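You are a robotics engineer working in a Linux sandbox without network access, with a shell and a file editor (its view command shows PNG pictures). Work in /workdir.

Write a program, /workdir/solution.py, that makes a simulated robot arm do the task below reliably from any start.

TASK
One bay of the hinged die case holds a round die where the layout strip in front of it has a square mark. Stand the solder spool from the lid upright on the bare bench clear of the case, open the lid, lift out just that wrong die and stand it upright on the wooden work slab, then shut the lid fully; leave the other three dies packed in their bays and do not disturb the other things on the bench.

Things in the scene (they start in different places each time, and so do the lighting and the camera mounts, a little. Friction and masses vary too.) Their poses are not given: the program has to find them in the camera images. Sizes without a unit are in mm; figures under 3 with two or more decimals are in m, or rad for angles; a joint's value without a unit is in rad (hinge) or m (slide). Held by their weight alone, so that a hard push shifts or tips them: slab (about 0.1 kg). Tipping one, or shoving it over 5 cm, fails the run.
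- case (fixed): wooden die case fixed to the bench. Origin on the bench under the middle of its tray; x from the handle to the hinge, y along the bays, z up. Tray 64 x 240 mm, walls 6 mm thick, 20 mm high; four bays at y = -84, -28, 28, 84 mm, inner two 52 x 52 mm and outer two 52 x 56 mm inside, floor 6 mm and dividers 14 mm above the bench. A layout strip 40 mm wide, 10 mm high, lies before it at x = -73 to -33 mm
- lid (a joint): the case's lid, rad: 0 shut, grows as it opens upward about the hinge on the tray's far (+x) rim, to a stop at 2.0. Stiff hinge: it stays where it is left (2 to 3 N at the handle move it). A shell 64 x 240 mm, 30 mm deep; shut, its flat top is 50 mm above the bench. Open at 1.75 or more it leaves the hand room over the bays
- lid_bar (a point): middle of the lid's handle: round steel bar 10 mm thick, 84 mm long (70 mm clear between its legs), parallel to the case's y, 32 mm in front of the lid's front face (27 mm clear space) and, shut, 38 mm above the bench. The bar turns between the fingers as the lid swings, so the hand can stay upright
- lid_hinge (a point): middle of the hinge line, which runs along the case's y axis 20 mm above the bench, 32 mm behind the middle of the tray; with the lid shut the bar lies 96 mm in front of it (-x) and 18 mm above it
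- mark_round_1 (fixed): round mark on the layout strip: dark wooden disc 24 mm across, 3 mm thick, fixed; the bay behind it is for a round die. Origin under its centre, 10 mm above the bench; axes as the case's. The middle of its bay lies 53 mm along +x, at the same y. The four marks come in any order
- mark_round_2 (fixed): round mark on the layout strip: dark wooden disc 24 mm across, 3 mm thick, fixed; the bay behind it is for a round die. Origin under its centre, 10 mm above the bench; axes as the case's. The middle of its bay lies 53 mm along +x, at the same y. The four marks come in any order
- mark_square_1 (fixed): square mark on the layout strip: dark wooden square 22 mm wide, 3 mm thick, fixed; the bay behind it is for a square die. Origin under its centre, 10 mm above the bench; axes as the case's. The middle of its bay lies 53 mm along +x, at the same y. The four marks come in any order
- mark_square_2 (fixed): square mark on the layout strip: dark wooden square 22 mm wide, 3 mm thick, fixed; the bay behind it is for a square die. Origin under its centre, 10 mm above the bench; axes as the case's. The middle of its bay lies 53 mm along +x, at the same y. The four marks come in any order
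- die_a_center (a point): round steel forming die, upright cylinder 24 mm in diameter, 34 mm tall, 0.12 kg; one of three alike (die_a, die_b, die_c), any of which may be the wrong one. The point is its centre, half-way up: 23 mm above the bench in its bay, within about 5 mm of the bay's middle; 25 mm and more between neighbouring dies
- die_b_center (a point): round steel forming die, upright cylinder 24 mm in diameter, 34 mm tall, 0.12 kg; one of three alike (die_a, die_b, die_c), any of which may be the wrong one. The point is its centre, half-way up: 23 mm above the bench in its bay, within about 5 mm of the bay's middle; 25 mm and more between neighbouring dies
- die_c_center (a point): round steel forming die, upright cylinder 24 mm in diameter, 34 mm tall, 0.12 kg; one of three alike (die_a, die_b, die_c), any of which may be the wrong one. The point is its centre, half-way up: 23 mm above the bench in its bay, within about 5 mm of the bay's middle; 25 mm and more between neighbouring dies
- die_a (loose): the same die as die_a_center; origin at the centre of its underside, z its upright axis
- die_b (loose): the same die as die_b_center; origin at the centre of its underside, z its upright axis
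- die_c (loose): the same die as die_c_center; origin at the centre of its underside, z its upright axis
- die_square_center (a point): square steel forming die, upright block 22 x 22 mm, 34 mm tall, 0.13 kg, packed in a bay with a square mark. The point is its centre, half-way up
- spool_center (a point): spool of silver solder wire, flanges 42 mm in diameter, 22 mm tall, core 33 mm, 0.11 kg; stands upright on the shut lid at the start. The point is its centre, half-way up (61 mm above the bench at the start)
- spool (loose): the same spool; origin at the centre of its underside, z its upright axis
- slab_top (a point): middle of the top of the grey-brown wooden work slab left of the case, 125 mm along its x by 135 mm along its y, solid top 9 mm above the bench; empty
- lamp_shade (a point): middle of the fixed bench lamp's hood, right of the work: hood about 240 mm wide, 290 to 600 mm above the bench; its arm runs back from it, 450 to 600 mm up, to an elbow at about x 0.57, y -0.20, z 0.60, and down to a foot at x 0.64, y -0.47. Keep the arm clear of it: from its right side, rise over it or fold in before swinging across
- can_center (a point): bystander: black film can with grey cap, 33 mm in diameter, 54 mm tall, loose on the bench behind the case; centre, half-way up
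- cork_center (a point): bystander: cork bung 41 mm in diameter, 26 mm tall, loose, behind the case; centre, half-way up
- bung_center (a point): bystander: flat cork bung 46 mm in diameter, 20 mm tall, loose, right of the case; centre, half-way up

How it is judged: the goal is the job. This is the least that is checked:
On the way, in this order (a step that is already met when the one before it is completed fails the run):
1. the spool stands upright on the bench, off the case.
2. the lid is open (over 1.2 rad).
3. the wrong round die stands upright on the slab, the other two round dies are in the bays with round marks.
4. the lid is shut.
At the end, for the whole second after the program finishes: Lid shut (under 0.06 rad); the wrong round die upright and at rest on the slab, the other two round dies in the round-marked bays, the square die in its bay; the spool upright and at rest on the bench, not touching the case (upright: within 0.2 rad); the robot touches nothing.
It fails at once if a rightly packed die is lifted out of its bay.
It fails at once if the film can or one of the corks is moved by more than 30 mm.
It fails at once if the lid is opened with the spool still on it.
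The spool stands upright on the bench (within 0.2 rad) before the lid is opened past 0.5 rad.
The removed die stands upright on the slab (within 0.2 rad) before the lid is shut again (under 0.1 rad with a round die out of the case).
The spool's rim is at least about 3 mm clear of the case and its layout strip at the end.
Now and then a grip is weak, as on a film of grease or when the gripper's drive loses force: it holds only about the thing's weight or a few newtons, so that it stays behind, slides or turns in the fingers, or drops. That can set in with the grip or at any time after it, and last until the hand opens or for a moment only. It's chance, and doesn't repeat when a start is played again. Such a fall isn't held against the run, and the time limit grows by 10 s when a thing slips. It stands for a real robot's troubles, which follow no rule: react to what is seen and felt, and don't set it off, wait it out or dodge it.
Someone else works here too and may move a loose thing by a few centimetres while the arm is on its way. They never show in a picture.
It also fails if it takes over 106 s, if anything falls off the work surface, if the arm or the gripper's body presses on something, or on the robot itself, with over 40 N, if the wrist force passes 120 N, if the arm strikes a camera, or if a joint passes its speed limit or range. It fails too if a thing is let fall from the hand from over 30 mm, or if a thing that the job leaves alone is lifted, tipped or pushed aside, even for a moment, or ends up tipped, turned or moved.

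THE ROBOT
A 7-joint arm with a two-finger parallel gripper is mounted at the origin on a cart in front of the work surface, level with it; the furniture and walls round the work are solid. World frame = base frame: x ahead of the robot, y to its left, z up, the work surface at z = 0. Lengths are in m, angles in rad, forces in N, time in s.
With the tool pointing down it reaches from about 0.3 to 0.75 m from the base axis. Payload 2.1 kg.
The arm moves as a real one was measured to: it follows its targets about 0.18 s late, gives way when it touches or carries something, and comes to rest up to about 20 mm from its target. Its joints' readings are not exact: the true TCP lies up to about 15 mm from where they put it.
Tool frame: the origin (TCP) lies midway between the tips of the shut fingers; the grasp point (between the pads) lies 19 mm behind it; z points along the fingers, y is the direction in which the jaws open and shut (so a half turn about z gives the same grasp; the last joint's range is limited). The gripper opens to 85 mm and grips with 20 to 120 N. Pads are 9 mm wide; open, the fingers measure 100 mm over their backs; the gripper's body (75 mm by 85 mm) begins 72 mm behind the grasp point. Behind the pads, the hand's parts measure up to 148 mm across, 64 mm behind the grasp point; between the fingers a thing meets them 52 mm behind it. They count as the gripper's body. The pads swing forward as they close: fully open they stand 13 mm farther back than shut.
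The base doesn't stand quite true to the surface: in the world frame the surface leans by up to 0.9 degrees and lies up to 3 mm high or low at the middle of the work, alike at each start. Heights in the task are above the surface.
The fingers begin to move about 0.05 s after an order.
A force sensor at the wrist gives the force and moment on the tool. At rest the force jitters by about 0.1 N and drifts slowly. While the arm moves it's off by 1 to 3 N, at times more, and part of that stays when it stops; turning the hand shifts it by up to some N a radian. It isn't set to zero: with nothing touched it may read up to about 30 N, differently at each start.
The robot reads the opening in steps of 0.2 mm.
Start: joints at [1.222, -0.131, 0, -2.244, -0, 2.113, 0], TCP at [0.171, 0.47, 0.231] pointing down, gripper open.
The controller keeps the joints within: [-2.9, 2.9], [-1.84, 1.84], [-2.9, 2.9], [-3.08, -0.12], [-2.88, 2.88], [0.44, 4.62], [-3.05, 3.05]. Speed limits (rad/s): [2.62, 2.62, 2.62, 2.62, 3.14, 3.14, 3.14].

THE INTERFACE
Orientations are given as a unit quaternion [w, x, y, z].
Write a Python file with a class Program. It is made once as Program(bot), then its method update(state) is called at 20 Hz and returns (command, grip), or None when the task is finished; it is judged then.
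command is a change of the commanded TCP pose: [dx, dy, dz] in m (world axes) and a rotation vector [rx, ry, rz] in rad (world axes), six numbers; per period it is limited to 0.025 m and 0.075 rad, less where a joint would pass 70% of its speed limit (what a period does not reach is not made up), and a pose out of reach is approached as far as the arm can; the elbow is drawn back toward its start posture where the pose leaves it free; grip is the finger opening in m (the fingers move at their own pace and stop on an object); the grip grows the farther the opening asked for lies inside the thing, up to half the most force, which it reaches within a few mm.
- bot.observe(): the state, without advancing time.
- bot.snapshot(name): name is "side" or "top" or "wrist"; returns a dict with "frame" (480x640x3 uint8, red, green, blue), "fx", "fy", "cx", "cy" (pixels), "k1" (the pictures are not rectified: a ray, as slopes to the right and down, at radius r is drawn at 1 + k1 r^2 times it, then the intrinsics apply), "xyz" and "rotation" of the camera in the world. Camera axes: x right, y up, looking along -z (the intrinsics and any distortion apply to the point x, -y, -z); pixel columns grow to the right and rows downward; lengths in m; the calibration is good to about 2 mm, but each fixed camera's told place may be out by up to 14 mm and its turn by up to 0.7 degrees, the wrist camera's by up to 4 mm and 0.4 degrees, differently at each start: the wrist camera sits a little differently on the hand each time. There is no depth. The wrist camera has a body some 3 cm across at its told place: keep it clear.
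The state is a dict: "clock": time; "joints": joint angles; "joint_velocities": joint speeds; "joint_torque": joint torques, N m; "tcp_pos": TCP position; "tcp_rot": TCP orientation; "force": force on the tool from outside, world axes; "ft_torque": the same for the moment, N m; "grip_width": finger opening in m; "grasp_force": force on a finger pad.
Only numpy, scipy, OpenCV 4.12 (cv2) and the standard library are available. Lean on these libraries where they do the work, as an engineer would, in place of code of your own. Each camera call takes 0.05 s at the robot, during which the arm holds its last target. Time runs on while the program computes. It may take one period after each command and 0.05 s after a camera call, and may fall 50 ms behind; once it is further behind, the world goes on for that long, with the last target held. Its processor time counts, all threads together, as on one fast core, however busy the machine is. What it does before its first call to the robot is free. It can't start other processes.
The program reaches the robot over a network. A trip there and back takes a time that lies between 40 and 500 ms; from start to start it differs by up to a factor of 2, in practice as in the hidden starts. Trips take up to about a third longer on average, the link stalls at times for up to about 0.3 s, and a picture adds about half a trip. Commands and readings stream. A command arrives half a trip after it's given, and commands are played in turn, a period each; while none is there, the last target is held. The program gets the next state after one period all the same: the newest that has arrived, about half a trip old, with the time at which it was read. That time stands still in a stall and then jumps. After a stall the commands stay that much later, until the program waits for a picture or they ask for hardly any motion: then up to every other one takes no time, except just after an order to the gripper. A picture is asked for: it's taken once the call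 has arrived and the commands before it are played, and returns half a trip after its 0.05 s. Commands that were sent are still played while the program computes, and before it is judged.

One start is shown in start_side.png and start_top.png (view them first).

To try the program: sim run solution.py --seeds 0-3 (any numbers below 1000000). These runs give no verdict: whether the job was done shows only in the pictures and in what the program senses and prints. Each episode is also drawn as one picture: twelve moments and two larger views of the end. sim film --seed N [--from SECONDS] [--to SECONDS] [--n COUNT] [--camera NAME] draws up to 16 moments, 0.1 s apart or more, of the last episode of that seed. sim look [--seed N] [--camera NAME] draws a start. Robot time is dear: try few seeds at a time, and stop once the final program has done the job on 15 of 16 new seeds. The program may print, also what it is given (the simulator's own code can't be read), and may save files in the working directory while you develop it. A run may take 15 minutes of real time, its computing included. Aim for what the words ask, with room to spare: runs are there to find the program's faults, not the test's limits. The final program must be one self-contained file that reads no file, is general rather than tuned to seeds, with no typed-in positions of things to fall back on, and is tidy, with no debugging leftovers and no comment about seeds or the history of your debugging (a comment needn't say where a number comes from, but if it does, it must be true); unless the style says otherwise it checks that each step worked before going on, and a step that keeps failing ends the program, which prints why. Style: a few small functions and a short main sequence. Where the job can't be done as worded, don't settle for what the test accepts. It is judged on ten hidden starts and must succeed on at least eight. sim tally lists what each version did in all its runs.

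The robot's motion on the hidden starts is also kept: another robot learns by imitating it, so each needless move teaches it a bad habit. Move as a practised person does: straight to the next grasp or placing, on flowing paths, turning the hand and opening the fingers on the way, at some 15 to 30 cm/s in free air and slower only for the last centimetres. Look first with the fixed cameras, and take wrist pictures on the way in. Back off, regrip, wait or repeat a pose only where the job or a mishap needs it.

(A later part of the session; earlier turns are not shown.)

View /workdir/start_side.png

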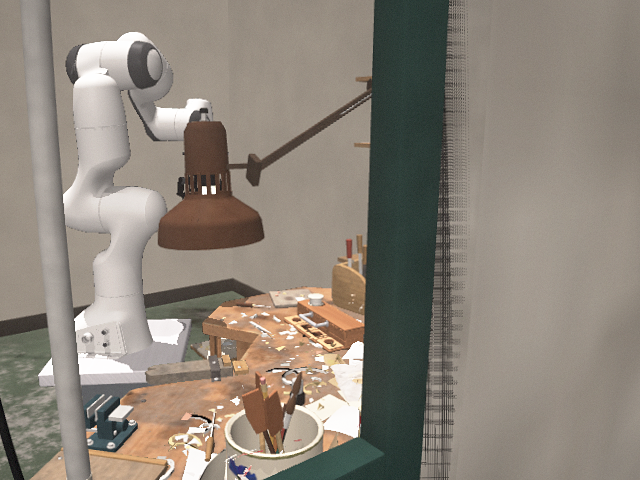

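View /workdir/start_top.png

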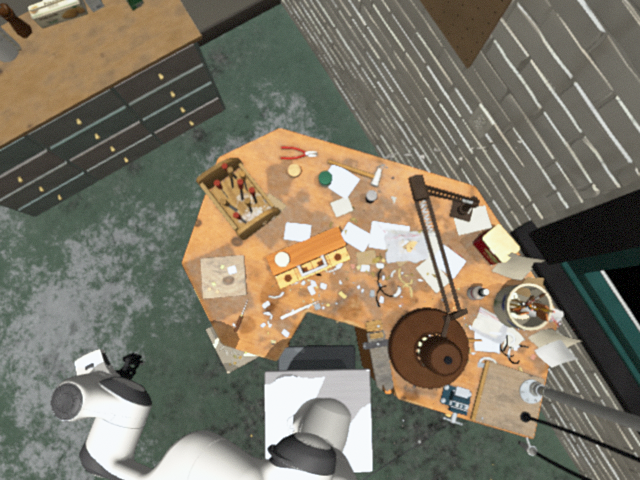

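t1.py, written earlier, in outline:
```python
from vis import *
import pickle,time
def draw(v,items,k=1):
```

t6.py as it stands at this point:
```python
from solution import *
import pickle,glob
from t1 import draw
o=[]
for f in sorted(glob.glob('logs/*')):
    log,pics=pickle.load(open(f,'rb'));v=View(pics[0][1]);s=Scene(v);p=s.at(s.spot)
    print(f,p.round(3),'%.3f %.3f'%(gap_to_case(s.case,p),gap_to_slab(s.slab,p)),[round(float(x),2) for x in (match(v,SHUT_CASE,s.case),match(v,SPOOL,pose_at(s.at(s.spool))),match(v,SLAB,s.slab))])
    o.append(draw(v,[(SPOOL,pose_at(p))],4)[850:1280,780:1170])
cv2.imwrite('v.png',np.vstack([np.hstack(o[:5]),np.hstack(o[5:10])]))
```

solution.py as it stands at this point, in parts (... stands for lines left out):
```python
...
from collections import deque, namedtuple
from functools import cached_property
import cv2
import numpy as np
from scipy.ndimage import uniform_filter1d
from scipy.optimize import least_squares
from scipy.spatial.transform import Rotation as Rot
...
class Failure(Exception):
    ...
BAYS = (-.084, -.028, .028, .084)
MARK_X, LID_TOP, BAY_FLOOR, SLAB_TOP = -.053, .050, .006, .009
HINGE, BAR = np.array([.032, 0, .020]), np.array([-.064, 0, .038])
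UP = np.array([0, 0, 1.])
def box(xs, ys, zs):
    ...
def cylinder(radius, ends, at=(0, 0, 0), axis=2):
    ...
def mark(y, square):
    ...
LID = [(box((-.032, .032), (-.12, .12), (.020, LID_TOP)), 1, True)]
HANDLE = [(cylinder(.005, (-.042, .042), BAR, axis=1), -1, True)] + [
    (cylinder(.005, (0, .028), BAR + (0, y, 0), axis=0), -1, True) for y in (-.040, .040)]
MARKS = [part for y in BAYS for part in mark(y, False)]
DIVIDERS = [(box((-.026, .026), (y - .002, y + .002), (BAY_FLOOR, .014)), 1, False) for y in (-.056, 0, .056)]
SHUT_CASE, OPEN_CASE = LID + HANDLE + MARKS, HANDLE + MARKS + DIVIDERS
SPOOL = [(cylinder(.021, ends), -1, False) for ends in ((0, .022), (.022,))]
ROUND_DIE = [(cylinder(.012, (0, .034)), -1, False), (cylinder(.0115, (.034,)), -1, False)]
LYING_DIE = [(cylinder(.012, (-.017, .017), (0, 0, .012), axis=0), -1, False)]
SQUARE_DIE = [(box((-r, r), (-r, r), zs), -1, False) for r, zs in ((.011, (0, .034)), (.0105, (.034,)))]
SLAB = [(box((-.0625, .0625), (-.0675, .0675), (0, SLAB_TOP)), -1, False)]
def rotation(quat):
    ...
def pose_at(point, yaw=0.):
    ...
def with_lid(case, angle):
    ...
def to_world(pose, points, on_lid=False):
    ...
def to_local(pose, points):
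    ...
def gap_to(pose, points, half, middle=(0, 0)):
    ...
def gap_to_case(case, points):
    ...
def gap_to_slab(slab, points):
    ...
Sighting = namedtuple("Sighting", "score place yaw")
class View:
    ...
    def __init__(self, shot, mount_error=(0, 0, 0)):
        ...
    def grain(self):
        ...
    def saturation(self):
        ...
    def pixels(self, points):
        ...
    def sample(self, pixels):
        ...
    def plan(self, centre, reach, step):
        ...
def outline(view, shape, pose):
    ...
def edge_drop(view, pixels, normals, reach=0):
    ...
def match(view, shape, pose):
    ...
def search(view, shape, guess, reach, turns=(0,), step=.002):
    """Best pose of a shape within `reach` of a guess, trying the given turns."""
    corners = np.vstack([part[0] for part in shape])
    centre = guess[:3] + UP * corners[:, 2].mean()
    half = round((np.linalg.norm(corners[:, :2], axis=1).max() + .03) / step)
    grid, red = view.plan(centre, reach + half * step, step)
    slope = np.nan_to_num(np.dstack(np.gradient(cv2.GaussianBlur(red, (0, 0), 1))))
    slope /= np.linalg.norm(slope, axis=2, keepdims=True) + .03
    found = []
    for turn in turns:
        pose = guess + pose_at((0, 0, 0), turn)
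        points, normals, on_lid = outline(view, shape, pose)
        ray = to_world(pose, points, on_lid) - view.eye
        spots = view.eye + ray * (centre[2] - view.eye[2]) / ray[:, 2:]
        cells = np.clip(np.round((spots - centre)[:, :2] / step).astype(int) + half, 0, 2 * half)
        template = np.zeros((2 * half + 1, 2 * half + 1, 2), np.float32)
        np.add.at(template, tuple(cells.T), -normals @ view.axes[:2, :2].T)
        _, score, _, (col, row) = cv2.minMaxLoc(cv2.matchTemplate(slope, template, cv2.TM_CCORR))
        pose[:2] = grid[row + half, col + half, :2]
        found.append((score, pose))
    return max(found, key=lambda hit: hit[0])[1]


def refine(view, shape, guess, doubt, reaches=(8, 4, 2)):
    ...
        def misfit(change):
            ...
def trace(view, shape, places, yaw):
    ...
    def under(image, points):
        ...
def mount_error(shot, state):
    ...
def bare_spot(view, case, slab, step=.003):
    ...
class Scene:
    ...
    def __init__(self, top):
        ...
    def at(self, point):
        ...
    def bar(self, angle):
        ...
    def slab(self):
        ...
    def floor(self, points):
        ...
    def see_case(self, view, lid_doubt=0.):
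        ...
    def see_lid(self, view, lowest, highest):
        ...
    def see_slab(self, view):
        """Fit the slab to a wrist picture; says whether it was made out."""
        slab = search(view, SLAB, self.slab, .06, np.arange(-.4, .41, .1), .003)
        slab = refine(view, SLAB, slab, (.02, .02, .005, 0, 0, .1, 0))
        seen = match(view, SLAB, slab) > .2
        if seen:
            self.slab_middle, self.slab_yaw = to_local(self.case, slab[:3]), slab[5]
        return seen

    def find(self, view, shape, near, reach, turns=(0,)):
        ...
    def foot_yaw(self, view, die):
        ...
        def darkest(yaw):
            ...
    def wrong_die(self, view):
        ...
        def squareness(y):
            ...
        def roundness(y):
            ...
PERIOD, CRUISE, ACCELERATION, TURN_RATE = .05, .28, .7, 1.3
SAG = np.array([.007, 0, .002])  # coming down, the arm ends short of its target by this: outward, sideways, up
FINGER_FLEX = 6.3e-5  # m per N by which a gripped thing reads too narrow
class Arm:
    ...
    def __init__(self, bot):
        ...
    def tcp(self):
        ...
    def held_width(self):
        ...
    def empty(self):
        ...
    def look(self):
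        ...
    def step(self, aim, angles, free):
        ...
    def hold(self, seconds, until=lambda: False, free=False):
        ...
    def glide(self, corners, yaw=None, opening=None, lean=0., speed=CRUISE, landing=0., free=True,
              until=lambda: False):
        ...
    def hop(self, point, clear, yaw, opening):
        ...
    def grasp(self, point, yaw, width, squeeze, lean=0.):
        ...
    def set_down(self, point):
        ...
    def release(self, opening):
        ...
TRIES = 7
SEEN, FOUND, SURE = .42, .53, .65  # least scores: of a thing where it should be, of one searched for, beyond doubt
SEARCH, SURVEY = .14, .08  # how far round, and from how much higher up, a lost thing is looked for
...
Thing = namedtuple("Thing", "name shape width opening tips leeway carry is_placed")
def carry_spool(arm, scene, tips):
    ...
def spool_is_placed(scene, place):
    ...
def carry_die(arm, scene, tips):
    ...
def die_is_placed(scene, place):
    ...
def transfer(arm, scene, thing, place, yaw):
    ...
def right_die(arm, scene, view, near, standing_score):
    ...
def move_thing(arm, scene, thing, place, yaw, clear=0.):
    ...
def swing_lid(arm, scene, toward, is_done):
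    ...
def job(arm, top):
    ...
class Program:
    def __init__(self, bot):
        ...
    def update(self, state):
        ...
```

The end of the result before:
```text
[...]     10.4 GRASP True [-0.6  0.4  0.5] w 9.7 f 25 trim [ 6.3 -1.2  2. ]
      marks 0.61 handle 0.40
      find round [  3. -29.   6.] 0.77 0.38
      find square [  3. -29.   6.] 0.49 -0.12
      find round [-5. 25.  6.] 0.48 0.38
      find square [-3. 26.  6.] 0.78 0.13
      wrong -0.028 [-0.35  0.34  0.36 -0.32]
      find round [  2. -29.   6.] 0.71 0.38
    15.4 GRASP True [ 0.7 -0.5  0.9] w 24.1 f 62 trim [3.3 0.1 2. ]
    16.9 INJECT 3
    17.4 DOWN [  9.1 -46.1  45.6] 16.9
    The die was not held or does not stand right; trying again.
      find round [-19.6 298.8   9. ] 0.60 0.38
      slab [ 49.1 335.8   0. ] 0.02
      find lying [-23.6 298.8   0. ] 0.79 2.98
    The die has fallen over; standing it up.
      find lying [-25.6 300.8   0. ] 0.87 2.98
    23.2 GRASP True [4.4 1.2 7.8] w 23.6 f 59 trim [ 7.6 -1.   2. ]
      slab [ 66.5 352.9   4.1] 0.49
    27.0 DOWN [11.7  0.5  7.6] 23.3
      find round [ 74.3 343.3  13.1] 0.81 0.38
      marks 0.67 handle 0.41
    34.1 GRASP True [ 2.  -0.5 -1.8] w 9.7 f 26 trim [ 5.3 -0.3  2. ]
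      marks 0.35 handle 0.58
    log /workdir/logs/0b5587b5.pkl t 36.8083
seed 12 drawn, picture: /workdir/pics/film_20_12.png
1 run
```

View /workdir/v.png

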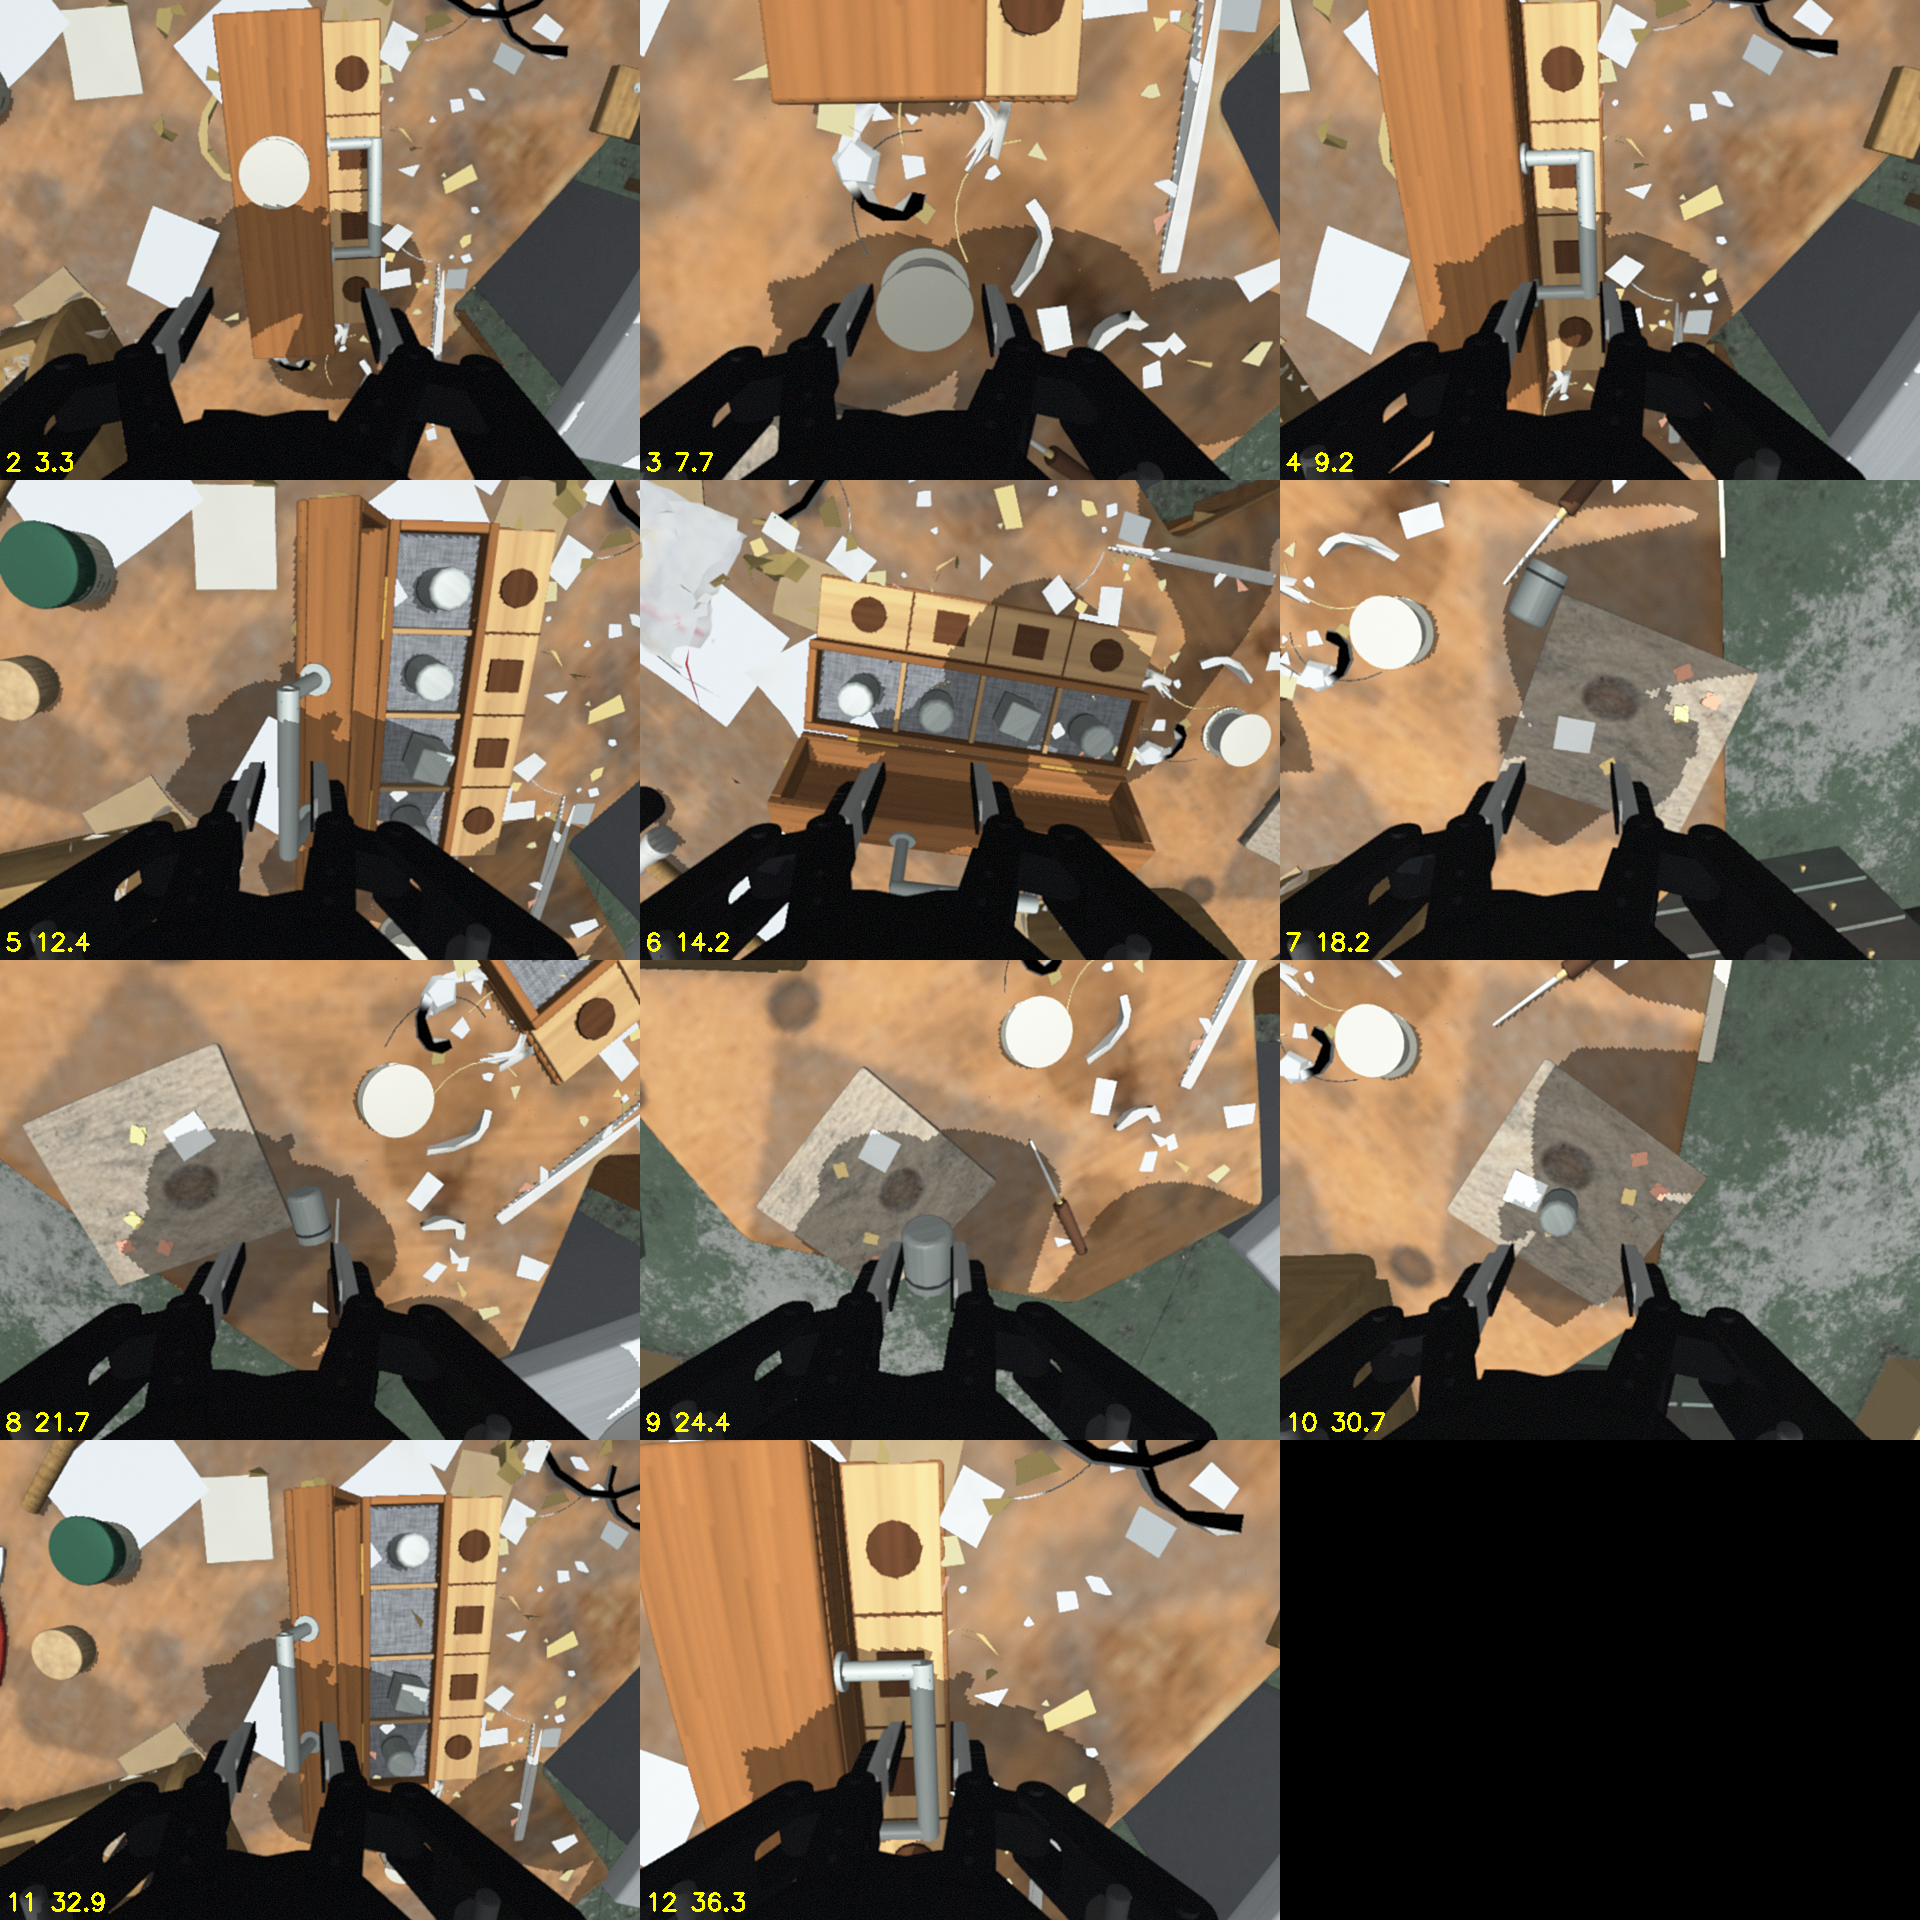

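```bash
cd /workdir; cat > t10.py <<'E'
from solution import *
import pickle
from t1 import draw
np.set_printoptions(precision=3,suppress=True)
log,pics=pickle.load(open('logs/0b5587b5.pkl','rb'));me=mount_error(pics[1][1],pics[1][2]);V=lambda i:View(pics[i][1],me)
s=Scene(View(pics[0][1]));s.see_case(V(2));s.see_lid(V(5),1.66,2.3);s.see_case(V(6));v=V(7);print(s.slab)
a=search(v,SLAB,s.slab,.06,np.arange(-.4,.41,.1),.003);b=refine(v,SLAB,a,(.02,.02,.005,0,0,.1,0));print(a,b,match(v,SLAB,a),match(v,SLAB,b))
cv2.imwrite('w.png',np.hstack([draw(v,[(SLAB,b)]),draw(v,[(SLAB,s.slab)]),cv2.cvtColor((np.nan_to_num(v.red)*500+40).clip(0,255).astype(np.uint8),8)]))
E
python3 t10.py
```

View /workdir/w.png

```text
[ 0.43   0.292 -0.     0.     0.     0.05   0.   ]
[ 0.43   0.277 -0.     0.     0.    -0.15   0.   ] [ 0.43   0.278  0.003  0.     0.    -0.141  0.   ] 0.14632425 0.17135613
```

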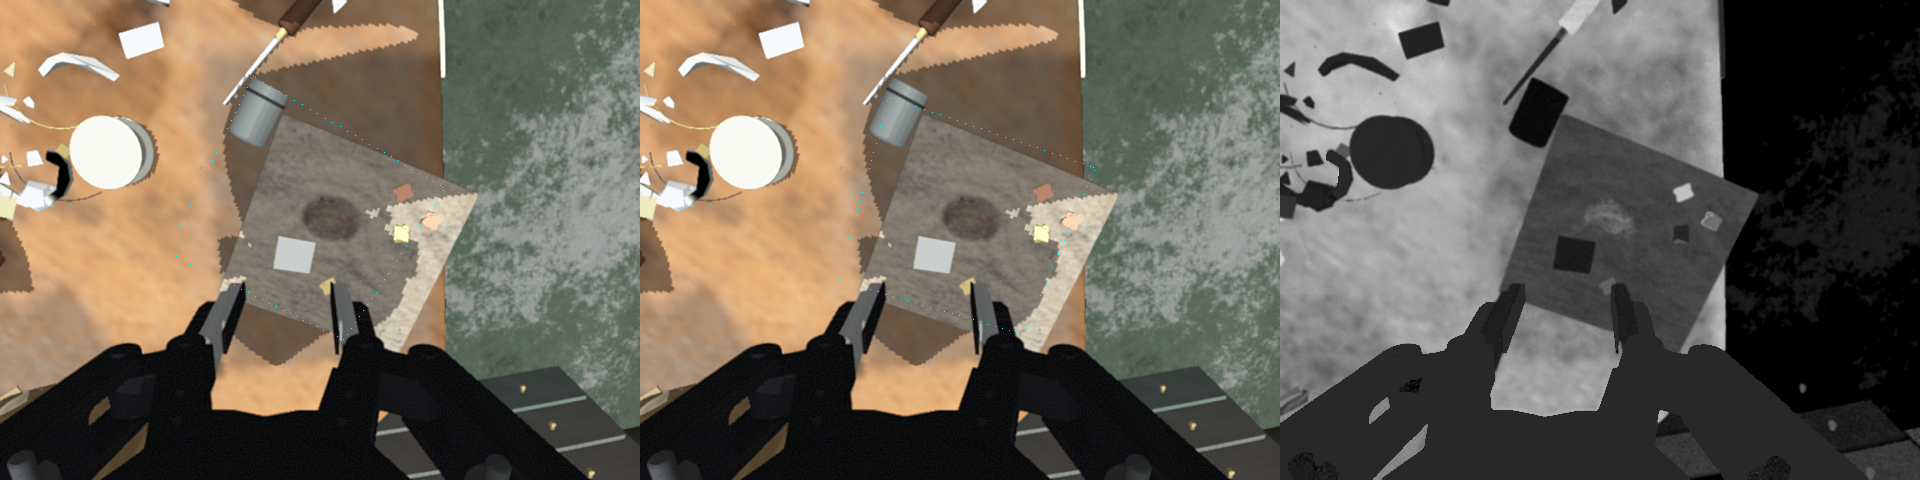

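```bash
cd /workdir; cat > t11.py <<'E'
import sys,pickle,glob
for eps in ('.03','.015','.008'):
  exec(open('solution.py').read().replace('keepdims=True) + .03','keepdims=True) + '+eps).replace('np.arange(-.4, .41, .1)','np.arange(-.35, .36, .07)'))
  out=[]
  for n in sorted(glob.glob('logs/*')):
    log,pics=pickle.load(open(n,'rb'));me=mount_error(pics[1][1],pics[1][2]);V=lambda i:View(pics[i][1],me)
    top=View(pics[0][1]);s=Scene(top);t=match(top,SLAB,s.slab);s.see_case(V(2));o=s.slab_middle.copy()
    k=[i for i,p in enumerate(pics) if i>5 and p[2]['tcp_pos'][1]>.22]
    if k: v=V(k[0]);s.see_slab(v);out.append('%.2f/%.2f/%d'%(t,match(v,SLAB,s.slab),1e3*np.linalg.norm(o-s.slab_middle)))
  print(eps,*out)
E
python3 t11.py
```

```text
.03 0.57/0.39/14 0.75/0.53/8 0.71/0.53/8 0.59/0.01/0 0.58/0.48/8 0.68/0.62/23 0.71/0.57/10 0.68/0.39/24 0.46/0.46/10 0.62/0.56/5
.015 0.57/0.39/14 0.75/0.53/8 0.71/0.53/8 0.59/0.01/0 0.58/0.48/8 0.68/0.62/23 0.71/0.57/10 0.68/0.39/24 0.46/0.46/10 0.61/0.56/8
.008 0.57/0.39/14 0.75/0.53/8 0.71/0.53/8 0.59/0.01/0 0.58/0.48/8 0.68/0.62/23 0.71/0.57/10 0.68/0.39/24 0.46/0.46/10 0.61/0.56/8
```

```bash
cd /workdir; cat >> t10.py <<'E'
print(s.case)
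s.see_slab(V(9));print(s.slab,s.slab_middle);b=refine(v,SLAB,s.slab,(.02,.02,.005,0,0,.1,0),(15,8,4,2));print(b,match(v,SLAB,b))
for t in np.arange(-.2,.3,.05):
    a=search(v,SLAB,pose_at((.43,.292,0)),.06,[t],.003);b=refine(v,SLAB,a,(.02,.02,.005,0,0,.1,0));print(a,b,match(v,SLAB,b))
E
python3 t10.py
```

```text
[ 0.43   0.292 -0.     0.     0.     0.05   0.   ]
[ 0.43   0.277 -0.     0.     0.    -0.15   0.   ] [ 0.43   0.278  0.003  0.     0.    -0.141  0.   ] 0.14632425 0.17135613
[ 0.509 -0.038  0.006 -0.018  0.002  0.38   1.948]
[ 0.44   0.314  0.003  0.     0.    -0.011  0.   ] [0.067 0.353 0.004]
[ 0.435  0.31   0.005  0.     0.    -0.007  0.   ] 0.38564298
[ 0.43   0.274  0.     0.     0.    -0.2    0.   ] [ 0.431  0.278  0.001  0.     0.    -0.151  0.   ] 0.17881645
[ 0.43   0.277  0.     0.     0.    -0.15   0.   ] [ 0.43   0.278  0.003  0.     0.    -0.141  0.   ] 0.17068207
[ 0.433  0.28   0.     0.     0.    -0.1    0.   ] [ 0.435  0.285  0.006  0.     0.    -0.004  0.   ] 0.25320792
[ 0.433  0.28   0.     0.     0.    -0.05   0.   ] [ 0.435  0.285  0.006  0.     0.    -0.003  0.   ] 0.25314334
[ 0.436  0.283  0.     0.     0.    -0.     0.   ] [ 0.435  0.285  0.006  0.     0.    -0.003  0.   ] 0.25316203
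[0.436 0.286 0.    0.    0.    0.05  0.   ] [ 0.435  0.285  0.006  0.     0.    -0.003  0.   ] 0.25283504
[0.433 0.307 0.    0.    0.    0.1   0.   ] [ 0.435  0.31   0.005  0.     0.    -0.006  0.   ] 0.38421336
[0.433 0.307 0.    0.    0.    0.15  0.   ] [ 0.435  0.31   0.005  0.     0.    -0.006  0.   ] 0.38424537
[0.436 0.307 0.    0.    0.    0.2   0.   ] [ 0.435  0.31   0.005  0.     0.    -0.005  0.   ] 0.36952943
[0.418 0.265 0.    0.    0.    0.25  0.   ] [0.419 0.264 0.    0.    0.    0.087 0.   ] 0.042006172
```

```bash
cd /workdir; cat >> t10.py <<'E'
b=refine(v,SLAB,s.slab,(.02,.02,.005,0,0,.1,0),(15,8,4,2));v9=V(9)
cv2.imwrite('w.png',np.hstack([draw(v,[(SLAB,b)],3)[250:1100,600:1500],draw(v9,[(SLAB,s.slab)],3)[250:1100,300:1200]]))
E
python3 t10.py >/dev/null
```

View /workdir/w.png

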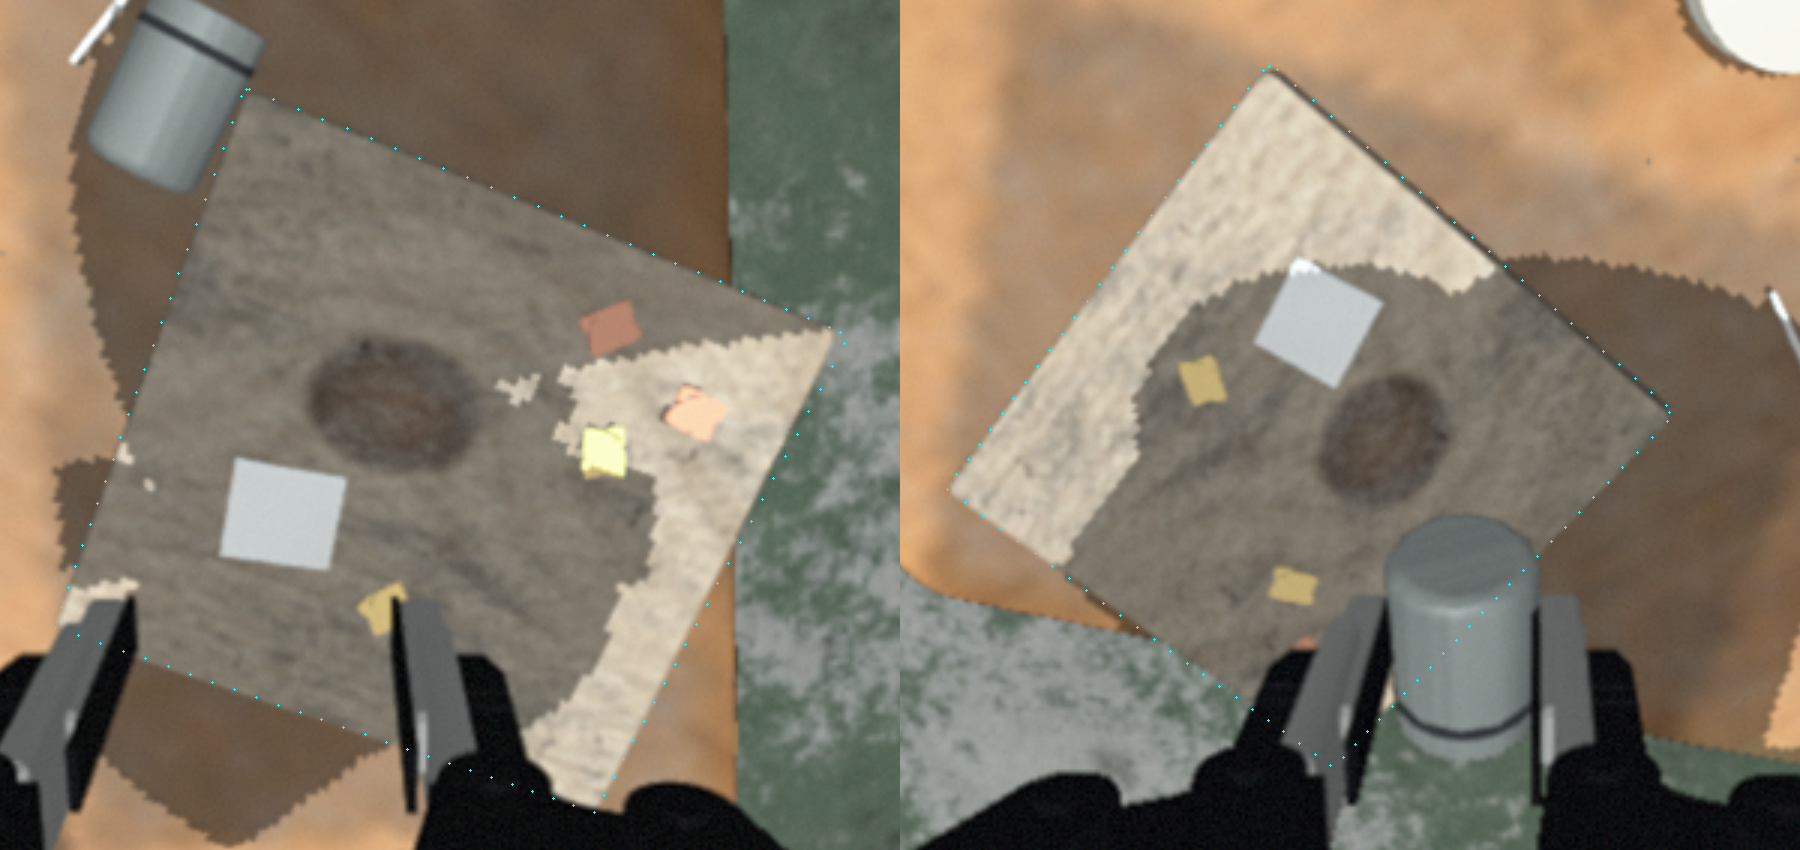

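```bash
cd /workdir; python3 - <<'E'
s=open('solution.py').read()
a="    slope = np.nan_to_num(np.dstack(np.gradient(cv2.GaussianBlur(red, (0, 0), 1))))\n"
assert a in s
s=s.replace(a,"    red = np.maximum(red, .1)  # all greys count alike\n"+a).replace('np.arange(-.4, .41, .1)','np.arange(-.35, .36, .07)')
open('solution.py','w').write(s)
E
python3 t11.py; python3 t6.py
```

```text
.03 0.57/0.39/14 0.75/0.53/8 0.71/0.53/8 0.59/0.38/15 0.58/0.48/8 0.68/0.62/23 0.71/0.57/10 0.70/0.39/21 0.47/0.46/10 0.62/0.56/5
.015 0.57/0.39/14 0.75/0.53/8 0.71/0.53/8 0.59/0.38/15 0.58/0.48/8 0.68/0.62/23 0.71/0.57/10 0.70/0.39/21 0.47/0.46/10 0.62/0.56/5
.008 0.57/0.39/14 0.75/0.53/8 0.71/0.53/8 0.59/0.38/15 0.58/0.48/8 0.68/0.62/23 0.71/0.57/10 0.70/0.39/21 0.46/0.46/10 0.62/0.56/5
logs/0b2b5334.pkl [0.4 0.2 0. ] 0.048 0.070 [0.56, 0.97, 0.57]
logs/0b369a62.pkl [0.4 0.2 0. ] 0.040 0.057 [0.63, 0.96, 0.75]
logs/0b4c25be.pkl [0.4 0.2 0. ] 0.060 0.068 [0.64, 0.97, 0.71]
logs/0b4f2541.pkl [0.4 0.2 0. ] 0.043 0.056 [0.59, 0.97, 0.69]
logs/0b5587b5.pkl [0.4 0.2 0. ] 0.093 0.070 [0.64, 0.96, 0.59]
logs/0b57fe54.pkl [0.4 0.2 0. ] 0.040 0.064 [0.62, 0.96, 0.58]
logs/0b588452.pkl [0.4 0.2 0. ] 0.090 0.068 [0.66, 0.96, 0.68]
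logs/0b597dbc.pkl [0.4 0.2 0. ] 0.040 0.054 [0.66, 0.97, 0.71]
logs/0b598df8.pkl [0.4 0.2 0. ] 0.053 0.069 [0.63, 0.97, 0.7]
logs/0b5f25a7.pkl [0.4 0.2 0. ] 0.084 0.069 [0.62, 0.97, 0.47]
logs/0b6952a4.pkl [0.4 0.2 0. ] 0.060 0.069 [0.63, 0.95, 0.62]
```

```bash
cd /workdir; sed -n '225,600p' solution.py; awk 'length>120' solution.py | wc -l; wc -l solution.py
```

```text
    def under(image, points):
        pixels = view.pixels(Rot.from_euler("z", yaw).apply(points) + places[:, None])
        return cv2.remap(image, pixels.astype(np.float32), None, cv2.INTER_LINEAR)

    wanted = np.column_stack([normals[:, 0] ** 2 - normals[:, 1] ** 2, 2 * normals.prod(axis=1)])
    scores = np.tensordot(under(view.grain, points), wanted) / len(points)
    inside = under(view.saturation, points[::3] * .7 + points.mean(axis=0) * .3)
    scores *= np.mean(inside < (80 if shape is SPOOL else 30), axis=1) ** 2
    return Sighting(scores.max(), places[scores.argmax()], yaw)


def mount_error(shot, state):
    """Shift of the wrist camera, in its own axes, that puts the open pads' corners where they are seen."""
    view, gap = View(shot), state["grip_width"] / 2
    tips = state["tcp_pos"] + rotation(state["tcp_rot"]).apply([(-.0038, gap, -.013), (-.0038, -gap, -.013)])
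    corners = []
    for (u, v), inward in zip(view.pixels(tips).astype(int), (1, -1)):
        patch = cv2.resize(view.rgb[v - 20:v + 30, u - 20:u + 20].max(axis=2), None, fx=4, fy=4)
        black, floor = np.percentile(patch, (4, 40))
        _, blobs, stats, _ = cv2.connectedComponentsWithStats((patch <= .6 * black + .4 * floor).astype(np.uint8))
        rows, cols = np.nonzero(blobs == 1 + stats[1:, cv2.CC_STAT_AREA].argmax())
        face = inward * (inward * cols[rows < rows.min() + 24]).max()
        corners.append(np.array([u, v]) - 20.375 + np.array([face, rows.min() - 1.5]) / 4)
    fit = least_squares(lambda shift: (view.pixels(tips - view.axes @ shift) - corners).ravel(), np.zeros(3))
    return fit.x if np.abs(fit.fun).max() < 2 and np.linalg.norm(fit.x) < .008 else np.zeros(3)


# ---------------------------------------------------------------- finding the things
def bare_spot(view, case, slab, step=.003):
    """A clean patch of bench between case and slab for the spool, with room for the loose slab to shift."""
    middle = (to_world(case, np.array([MARK_X, .12, 0])) + slab[:3]) / 2
    grid, red = view.plan(middle, .09, step)
    clean = (np.abs(red - cv2.medianBlur(red, 5)) < .06) & (red > .15)
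    room = cv2.distanceTransform(clean.astype(np.uint8), cv2.DIST_L2, 5).ravel() * step
    spots = grid.reshape(-1, 3)
    off = np.linalg.norm(spots - middle, axis=1)
    merit = (3 * np.minimum(gap_to_case(case, spots), .04) + np.minimum(gap_to_slab(slab, spots), .068)
             + 1.5 * np.minimum(room, .024) - .1 * off)
    return spots[np.argmax(merit - (off > .05))]


class Scene:
    """Where things are. All else is kept in the case's frame, so each new fit of the case carries it along."""

    def __init__(self, top):
        case = search(top, SHUT_CASE, pose_at((.5, 0, 0)), .2, np.arange(-.6, .9, .06), .003)
        self.case = case = refine(top, SHUT_CASE, case, (.01, .01, 0, 0, 0, .1, 0), (2, 1))
        spool = search(top, SPOOL, pose_at(self.at(UP * LID_TOP)), .11, step=.003)
        slab = search(top, SLAB, pose_at(self.at((0, .3, 0))), .17, np.arange(-.75, .76, .1), .003)
        for name, shape, pose in (("case", SHUT_CASE, case), ("spool", SPOOL, spool), ("slab", SLAB, slab)):
            if match(top, shape, pose) < .2:
                raise Failure(f"the top camera does not show the {name}")
        self.spool, self.spot = to_local(case, spool[:3]), to_local(case, bare_spot(top, case, slab))
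        self.slab_middle, self.slab_yaw = to_local(case, slab[:3]), slab[5]
        self.packed, self.rough = [], True

    def at(self, point):
        return to_world(self.case, np.array(point))

    def bar(self, angle):
        return to_world(with_lid(self.case, angle), BAR, True)

    @property
    def slab(self):
        return pose_at(self.at(self.slab_middle), self.slab_yaw)

    def floor(self, points):
        """Height of what a thing would stand on at points of the case's frame."""
        x, y = points[..., 0], points[..., 1]
        beside = np.abs(y) > .12
        return np.select([gap_to_slab(self.slab, self.at(points)) < -.008, beside | (x > .032) | (x < -.073), x < -.032],
                         [self.slab_middle[2] + SLAB_TOP, 0, .010], LID_TOP if self.case[6] < 1.2 else BAY_FLOOR)

    def see_case(self, view, lid_doubt=0.):
        """Fit the case to a wrist picture."""
        case, doubt = self.case, (.005, .005, .005, .002, .002, .01, lid_doubt)
        if self.rough:
            case, doubt = search(view, SHUT_CASE, case, .05), (.02, .02, .015, .005, .005, .05, 0)
        case = refine(view, SHUT_CASE if case[6] < 1.2 else OPEN_CASE, case, doubt)
        if max(match(view, MARKS, case), match(view, HANDLE, case)) > .25:
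            self.case, self.rough = case, False
        elif self.rough:
            raise Failure("the wrist camera does not show the case")

    def see_lid(self, view, lowest, highest):
        """Fit the case and its lid, trying the given angles first; says whether the handle was made out."""
        for angles in (np.arange(max(lowest, 0), min(highest, 2) + .01, .025), np.arange(0, 2.01, .025)):
            self.case[6] = max(angles, key=lambda angle: match(view, LID + HANDLE, with_lid(self.case, angle)))
            self.see_case(view, lid_doubt=.1)
            if match(view, HANDLE, self.case) > .25:
                return True
        return False

    def see_slab(self, view):
        """Fit the slab to a wrist picture; says whether it was made out."""
        slab = search(view, SLAB, self.slab, .06, np.arange(-.35, .36, .07), .003)
        slab = refine(view, SLAB, slab, (.02, .02, .005, 0, 0, .1, 0))
        seen = match(view, SLAB, slab) > .2
        if seen:
            self.slab_middle, self.slab_yaw = to_local(self.case, slab[:3]), slab[5]
        return seen

    def find(self, view, shape, near, reach, turns=(0,)):
        """Best sighting of a thing, other than the packed dies, round a point; places are in the case's frame."""
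        step = .001 if reach < .02 else .002
        ticks = np.arange(-reach, reach + step / 2, step)
        strips = np.array_split(ticks, len(ticks) // 40 + 1)
        hits = [Sighting(0, self.at(near), 0)]
        for places in (box(xs, ys, [0]) + (*near[:2], 0) for xs in strips for ys in strips):
            places[:, 2] = self.floor(places)
            for y in self.packed:
                places = places[np.hypot(places[:, 0], places[:, 1] - y) > .02]
            hits += [trace(view, shape, self.at(places), self.case[5] + turn) for turn in turns if len(places)]
        best = max(hits, key=lambda hit: hit.score)
        best = best._replace(place=to_local(self.case, best.place))
        return best if step == .001 else self.find(view, shape, best.place, .004, turns)

    def foot_yaw(self, view, die):
        """Direction in which the underside of a lying die points: the end with the dark groove."""
        def darkest(yaw):
            ridge = box(np.linspace(.008, .014, 13), (-.004, 0, .004), [.0235])
            pixels = view.pixels(to_world(pose_at(self.at(die.place), yaw), ridge)).reshape(13, 3, 2)
            return cv2.remap(view.rgb, pixels.astype(np.float32), None, cv2.INTER_LINEAR).mean(axis=(1, 2)).min()

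        return min(die.yaw, die.yaw + np.pi, key=darkest)

    def wrong_die(self, view):
        """Place of the round die in a square-marked bay. The other three are noted as packed."""
        def squareness(y):
            return match(view, mark(y, True), self.case) - match(view, mark(y, False), self.case)

        def roundness(y):
            return (self.find(view, ROUND_DIE, (0, y, 0), .012).score
                    - self.find(view, SQUARE_DIE, (0, y, 0), .008, np.arange(-.75, .76, .125)).score)

        wrong = max(sorted(BAYS, key=squareness)[2:], key=roundness)
        self.packed = [y for y in BAYS if y != wrong]
        return np.array([0, wrong, BAY_FLOOR])


# ---------------------------------------------------------------- moving
PERIOD, CRUISE, ACCELERATION, TURN_RATE = .05, .28, .7, 1.3
SAG = np.array([.007, 0, .002])  # coming down, the arm ends short of its target by this: outward, sideways, up
FINGER_FLEX = 6.3e-5  # m per N by which a gripped thing reads too narrow


class Arm:
    """Follows paths with the tool down, turned by a yaw and leant about the jaws' axis. Its moves are generators of (command, grip)."""

    def __init__(self, bot):
        self.bot, self.state = bot, bot.observe()
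        self.aim = self.sent = self.tcp
        self.sent_turn = rotation(self.state["tcp_rot"])
        self.angles, self.grip = np.array([0, self.sent_turn.as_euler("xyz")[2]]), self.state["grip_width"]
        self.trim, self.trail, self.clock = SAG, deque([self.aim] * 9, maxlen=9), None
        self.mount_error = mount_error(bot.snapshot("wrist"), self.state)

    @property
    def tcp(self):
        return self.state["tcp_pos"]

    @property
    def held_width(self):
        return self.state["grip_width"] + FINGER_FLEX * self.state["grasp_force"]

    def empty(self):
        return self.held_width < self.grip + .001

    def look(self):
        return View(self.bot.snapshot("wrist"), self.mount_error)

    def step(self, aim, angles, free):
        """One period. While coming straight down in free air, the error off the path is trimmed out."""
        outward = Rot.from_euler("z", np.arctan2(aim[1], aim[0]))
        self.trail.append(aim)
        low, high = np.min(self.trail, axis=0), np.max(self.trail, axis=0)
        travel = (high - low)[:2].max()
        if travel > .05:
            self.trim = self.trim + .15 * (SAG - self.trim)
        elif free and travel < .008 and aim[2] == low[2] and self.state["clock"] != self.clock:
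            error = np.clip(np.clip(self.tcp, low, high) - self.tcp, -.006, .006) * (1, 1, 0)
            self.trim = np.clip(self.trim + .1 * outward.apply(error, inverse=True), SAG - .012, SAG + .012)
        self.aim, self.angles, self.clock = aim, angles, self.state["clock"]
        move = aim + outward.apply(self.trim) - self.sent
        move *= min(1, .022 / (np.linalg.norm(move) + 1e-9))
        turn = (Rot.from_euler("xyz", [np.pi, *angles]) * self.sent_turn.inv()).as_rotvec()
        turn *= min(1, .072 / (np.linalg.norm(turn) + 1e-9))
        self.sent, self.sent_turn = self.sent + move, Rot.from_rotvec(turn) * self.sent_turn
        yield np.r_[move, turn], self.grip

    def hold(self, seconds, until=lambda: False, free=False):
        for _ in range(round(seconds / PERIOD)):
            if until():
                return
            yield from self.step(self.aim, self.angles, free)

    def glide(self, corners, yaw=None, opening=None, lean=0., speed=CRUISE, landing=0., free=True,
              until=lambda: False):
        """Flow through rounded corners, turning and setting the fingers on the way.

        `landing` is the speed of the last 15 mm.
        """
        corners = np.vstack([self.aim, corners])
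        run = np.r_[0, np.cumsum(np.linalg.norm(np.diff(corners, axis=0), axis=1) + 1e-6)]
        length, first = run[-1], self.angles
        along = np.linspace(0, length, int(length / .001) + 2)
        path = np.column_stack([np.interp(along, run, c) for c in corners.T])
        path = np.pad(path, ((18, 18), (0, 0)), "reflect", reflect_type="odd")
        path = uniform_filter1d(path, 37, axis=0)[18:-18]
        turn = np.array([lean, first[1] if yaw is None else yaw]) - first
        speed = min(speed, TURN_RATE * length / (np.linalg.norm(turn) + 1e-9))
        done, pace = 0, .02
        while done < length and not until():
            brake = np.sqrt(landing ** 2 + 2 * ACCELERATION * max(length - done - .015 * (landing > 0), 0))
            pace = min(pace + ACCELERATION * PERIOD, speed, brake)
            done = min(done + pace * PERIOD, length)
            if opening and done >= min(.08, length):
                self.grip = opening
            aim = np.array([np.interp(done, along, c) for c in path.T])
            yield from self.step(aim, first + turn * done / length, free)

    def hop(self, point, clear, yaw, opening):
        """Cross over to a point, first rising to its height or to `clear`."""
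        high = max(point[2], clear)
        arch = [np.r_[self.aim[:2], high], np.r_[point[:2], high]] if self.aim[2] < high - .005 else []
        yield from self.glide(arch + [point], yaw, opening)

    def grasp(self, point, yaw, width, squeeze, lean=0.):
        """Come down on a point and close; says whether a thing that wide is firmly held."""
        above = np.r_[point[:2], np.clip(point[2] + .045, self.aim[2] - .04, self.aim[2])]
        yield from self.glide([above, point], yaw, lean=lean, speed=.15, landing=.06)
        yield from self.hold(1.2, lambda: np.all(np.abs(self.tcp - point) < (.0035, .0035, .015)), free=True)
        self.grip = width - squeeze
        yield from self.hold(1, lambda: self.state["grasp_force"] > 15)
        yield from self.hold(.05)
        return self.state["grasp_force"] > 10 and -.001 < self.held_width - width < .002

    def set_down(self, point):
        """Lower what is held until the surface near `point` bears it."""
        hanging = self.state["force"][2]
        yield from self.glide([point - UP * .02], lean=self.angles[0], speed=.035, free=False,
                              until=lambda: self.state["force"][2] > hanging + 4 or self.empty())

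    def release(self, opening):
        """Stop pressing and let go."""
        self.aim, self.grip = np.r_[self.aim[:2], self.tcp[2]], opening
        yield from self.hold(.15)


# ---------------------------------------------------------------- the job
TRIES = 7
SEEN, FOUND, SURE = .42, .53, .65  # least scores: of a thing where it should be, of one searched for, beyond doubt
SEARCH, SURVEY = .14, .08  # how far round, and from how much higher up, a lost thing is looked for
# `tips` is the fingertips' height over the thing's underside, `leeway` how far from its place it is first looked for.
Thing = namedtuple("Thing", "name shape width opening tips leeway carry is_placed")


def carry_spool(arm, scene, tips):
    """Bring the held spool to just over its spot on the bench; gives the hand's goal."""
    start, goal = to_local(scene.case, arm.aim), scene.at(scene.spot + UP * tips)
    over_lid = [start[:2]] + [(start[0], .12)] * int(start[1] < .1) + [scene.spot[:2]]
    corners = [scene.at((x, y, LID_TOP + tips + .028)) for x, y in over_lid]
    yield from arm.glide(corners + [goal + UP * .012], speed=.24, landing=.05, until=arm.empty)
    return goal


def spool_is_placed(scene, place):
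    gaps = gap_to_case(scene.case, scene.at(place)), gap_to_slab(scene.slab, scene.at(place)) + .008
    return min(gaps) > .03 and np.linalg.norm(place - scene.spot) < .05


def carry_die(arm, scene, tips):
    """Bring the held die over the packed ones to just over the middle of the slab; gives the hand's goal."""
    start, slab = to_local(scene.case, arm.aim), scene.slab_middle
    ys = [start[1]] + [.125] * int(start[1] < .125)
    over_case = [(np.interp(y, (start[1], slab[1]), (start[0], slab[0])), y, .066 + tips) for y in ys]
    yield from arm.glide(scene.at(over_case + [slab + UP * (SLAB_TOP + tips + .035)]), speed=.24, until=arm.empty)
    if not arm.empty() and not scene.see_slab(arm.look()):
        print("The slab is hard to make out; going by where it was last seen.")
    goal = scene.at(scene.slab_middle + UP * (SLAB_TOP + tips))
    yield from arm.glide([goal + UP * .025, goal + UP * .012], landing=.05, until=arm.empty)
    return goal


def die_is_placed(scene, place):
    return gap_to_slab(scene.slab, scene.at(place)) < -.025


def transfer(arm, scene, thing, place, yaw):
    """Grasp a standing thing, carry it and set it down; says whether it is then seen standing where it belongs."""
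    if (yield from arm.grasp(scene.at(place + UP * thing.tips), yaw, thing.width, .008)):
        goal = yield from thing.carry(arm, scene, thing.tips)
        yield from arm.set_down(goal)
        if not arm.empty():
            yield from arm.release(thing.width + .021)
            seen = scene.find(arm.look(), thing.shape, to_local(scene.case, arm.tcp), .012)
            if seen.score > SEEN and thing.is_placed(scene, seen.place):
                return True
    print(f"The {thing.name} was not held or does not stand right; trying again.")
    arm.grip = thing.opening
    return False


def right_die(arm, scene, view, near, standing_score):
    """If the die lies on its side near a point, pick it up there and lean the hand over to stand it on the slab."""
    turns = np.arange(0, np.pi, .2)
    if gap_to_slab(scene.slab, scene.at(near)) < .05:
        scene.see_slab(view)
    die = scene.find(view, LYING_DIE, near, SEARCH, turns)
    if die.score < max(FOUND, standing_score):
        return False
    print("The die has fallen over; standing it up.")
    outward = np.arctan2(*scene.at(die.place)[1::-1])
    yaw = outward + np.clip((scene.foot_yaw(view, die) - outward + np.pi) % (2 * np.pi) - np.pi, -2.9, 2.9)
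    yield from arm.hop(scene.at(die.place + UP * .09), 0, yaw, .044)
    die = scene.find(arm.look(), LYING_DIE, die.place, .018, turns)
    if (yield from arm.grasp(scene.at(die.place + UP * .005), yaw, .024, .008, lean=-.3)):
        sideways = np.arctan2(*scene.slab[1::-1]) + np.pi / 2
        yield from arm.hop(scene.slab[:3] + UP * .11, 0, sideways, None)
        scene.see_slab(arm.look())
        goal = scene.slab[:3] + UP * (SLAB_TOP + .015)
        yield from arm.glide([goal + UP * .02], lean=1.2, speed=.04)
        yield from arm.set_down(goal)
    yield from arm.release(.05)
    yield from arm.glide([arm.aim + UP * .05], lean=arm.angles[0], speed=.1)
    yield from arm.glide([arm.aim + UP * .05], speed=.04)
    return True


def move_thing(arm, scene, thing, place, yaw, clear=0.):
    """Pick a thing up near `place` and stand it where it belongs, fetching it again if it slips."""
    for attempt in range(TRIES):
        yield from arm.hop(scene.at(place + UP * .082), 0 if attempt else clear, yaw, thing.opening)
        view = arm.look()
        scene.see_case(view)
        seen = scene.find(view, thing.shape, place, SEARCH if attempt else thing.leeway)
        may_lie = attempt and thing.shape is ROUND_DIE and seen.score < SURE
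        if may_lie and (yield from right_die(arm, scene, view, place, seen.score)):
            place = np.r_[to_local(scene.case, arm.aim)[:2], SLAB_TOP]
            continue
        if seen.score < (FOUND if attempt else SEEN):
            if place[2] == SURVEY:
                raise Failure(f"the {thing.name} is nowhere to be seen standing")
            place = np.r_[place[:2], SURVEY]
            continue
        if thing.is_placed(scene, seen.place):
            return
        far, place = np.linalg.norm((seen.place - place)[:2]) > .065, seen.place
        if not far and (yield from transfer(arm, scene, thing, place, yaw)):
            return
        place = place if far else np.r_[to_local(scene.case, arm.tcp)[:2], place[2]]
    raise Failure(f"the {thing.name} could not be stood in its place")


def swing_lid(arm, scene, toward, is_done):
    """Swing the lid by its bar, aiming a little far as the arm gives; gives the picture that shows it done."""
    across = scene.case[5] + np.pi / 2
    for _ in range(TRIES):
        hover = scene.bar(scene.case[6]) + UP * .04
        yield from arm.glide([np.r_[arm.aim[:2], min(arm.aim[2] + .07, hover[2])], hover], across, opening=.03)
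        view = arm.look()
        if not scene.see_lid(view, scene.case[6] - .05, scene.case[6] + .05):
            raise Failure("the wrist camera does not show the lid's handle")
        if is_done(scene.case[6]):
            return view
        arc = np.array([scene.bar(angle) - UP * .015 for angle in np.linspace(scene.case[6], toward, 40)])
        if (yield from arm.grasp(arc[0], across, .010, .0025)):
            yield from arm.glide(arc, speed=.15, landing=.06, free=False, until=arm.empty)
            yield from arm.hold(.2, arm.empty)
        yield from arm.release(.03)
        view = arm.look()
        if scene.see_lid(view, toward - .3, toward + .4) and is_done(scene.case[6]):
            return view
        print(f"The lid stayed at {scene.case[6]:.2f} rad; trying again.")
    raise Failure("the lid could not be swung all the way")

2
625 solution.py
```

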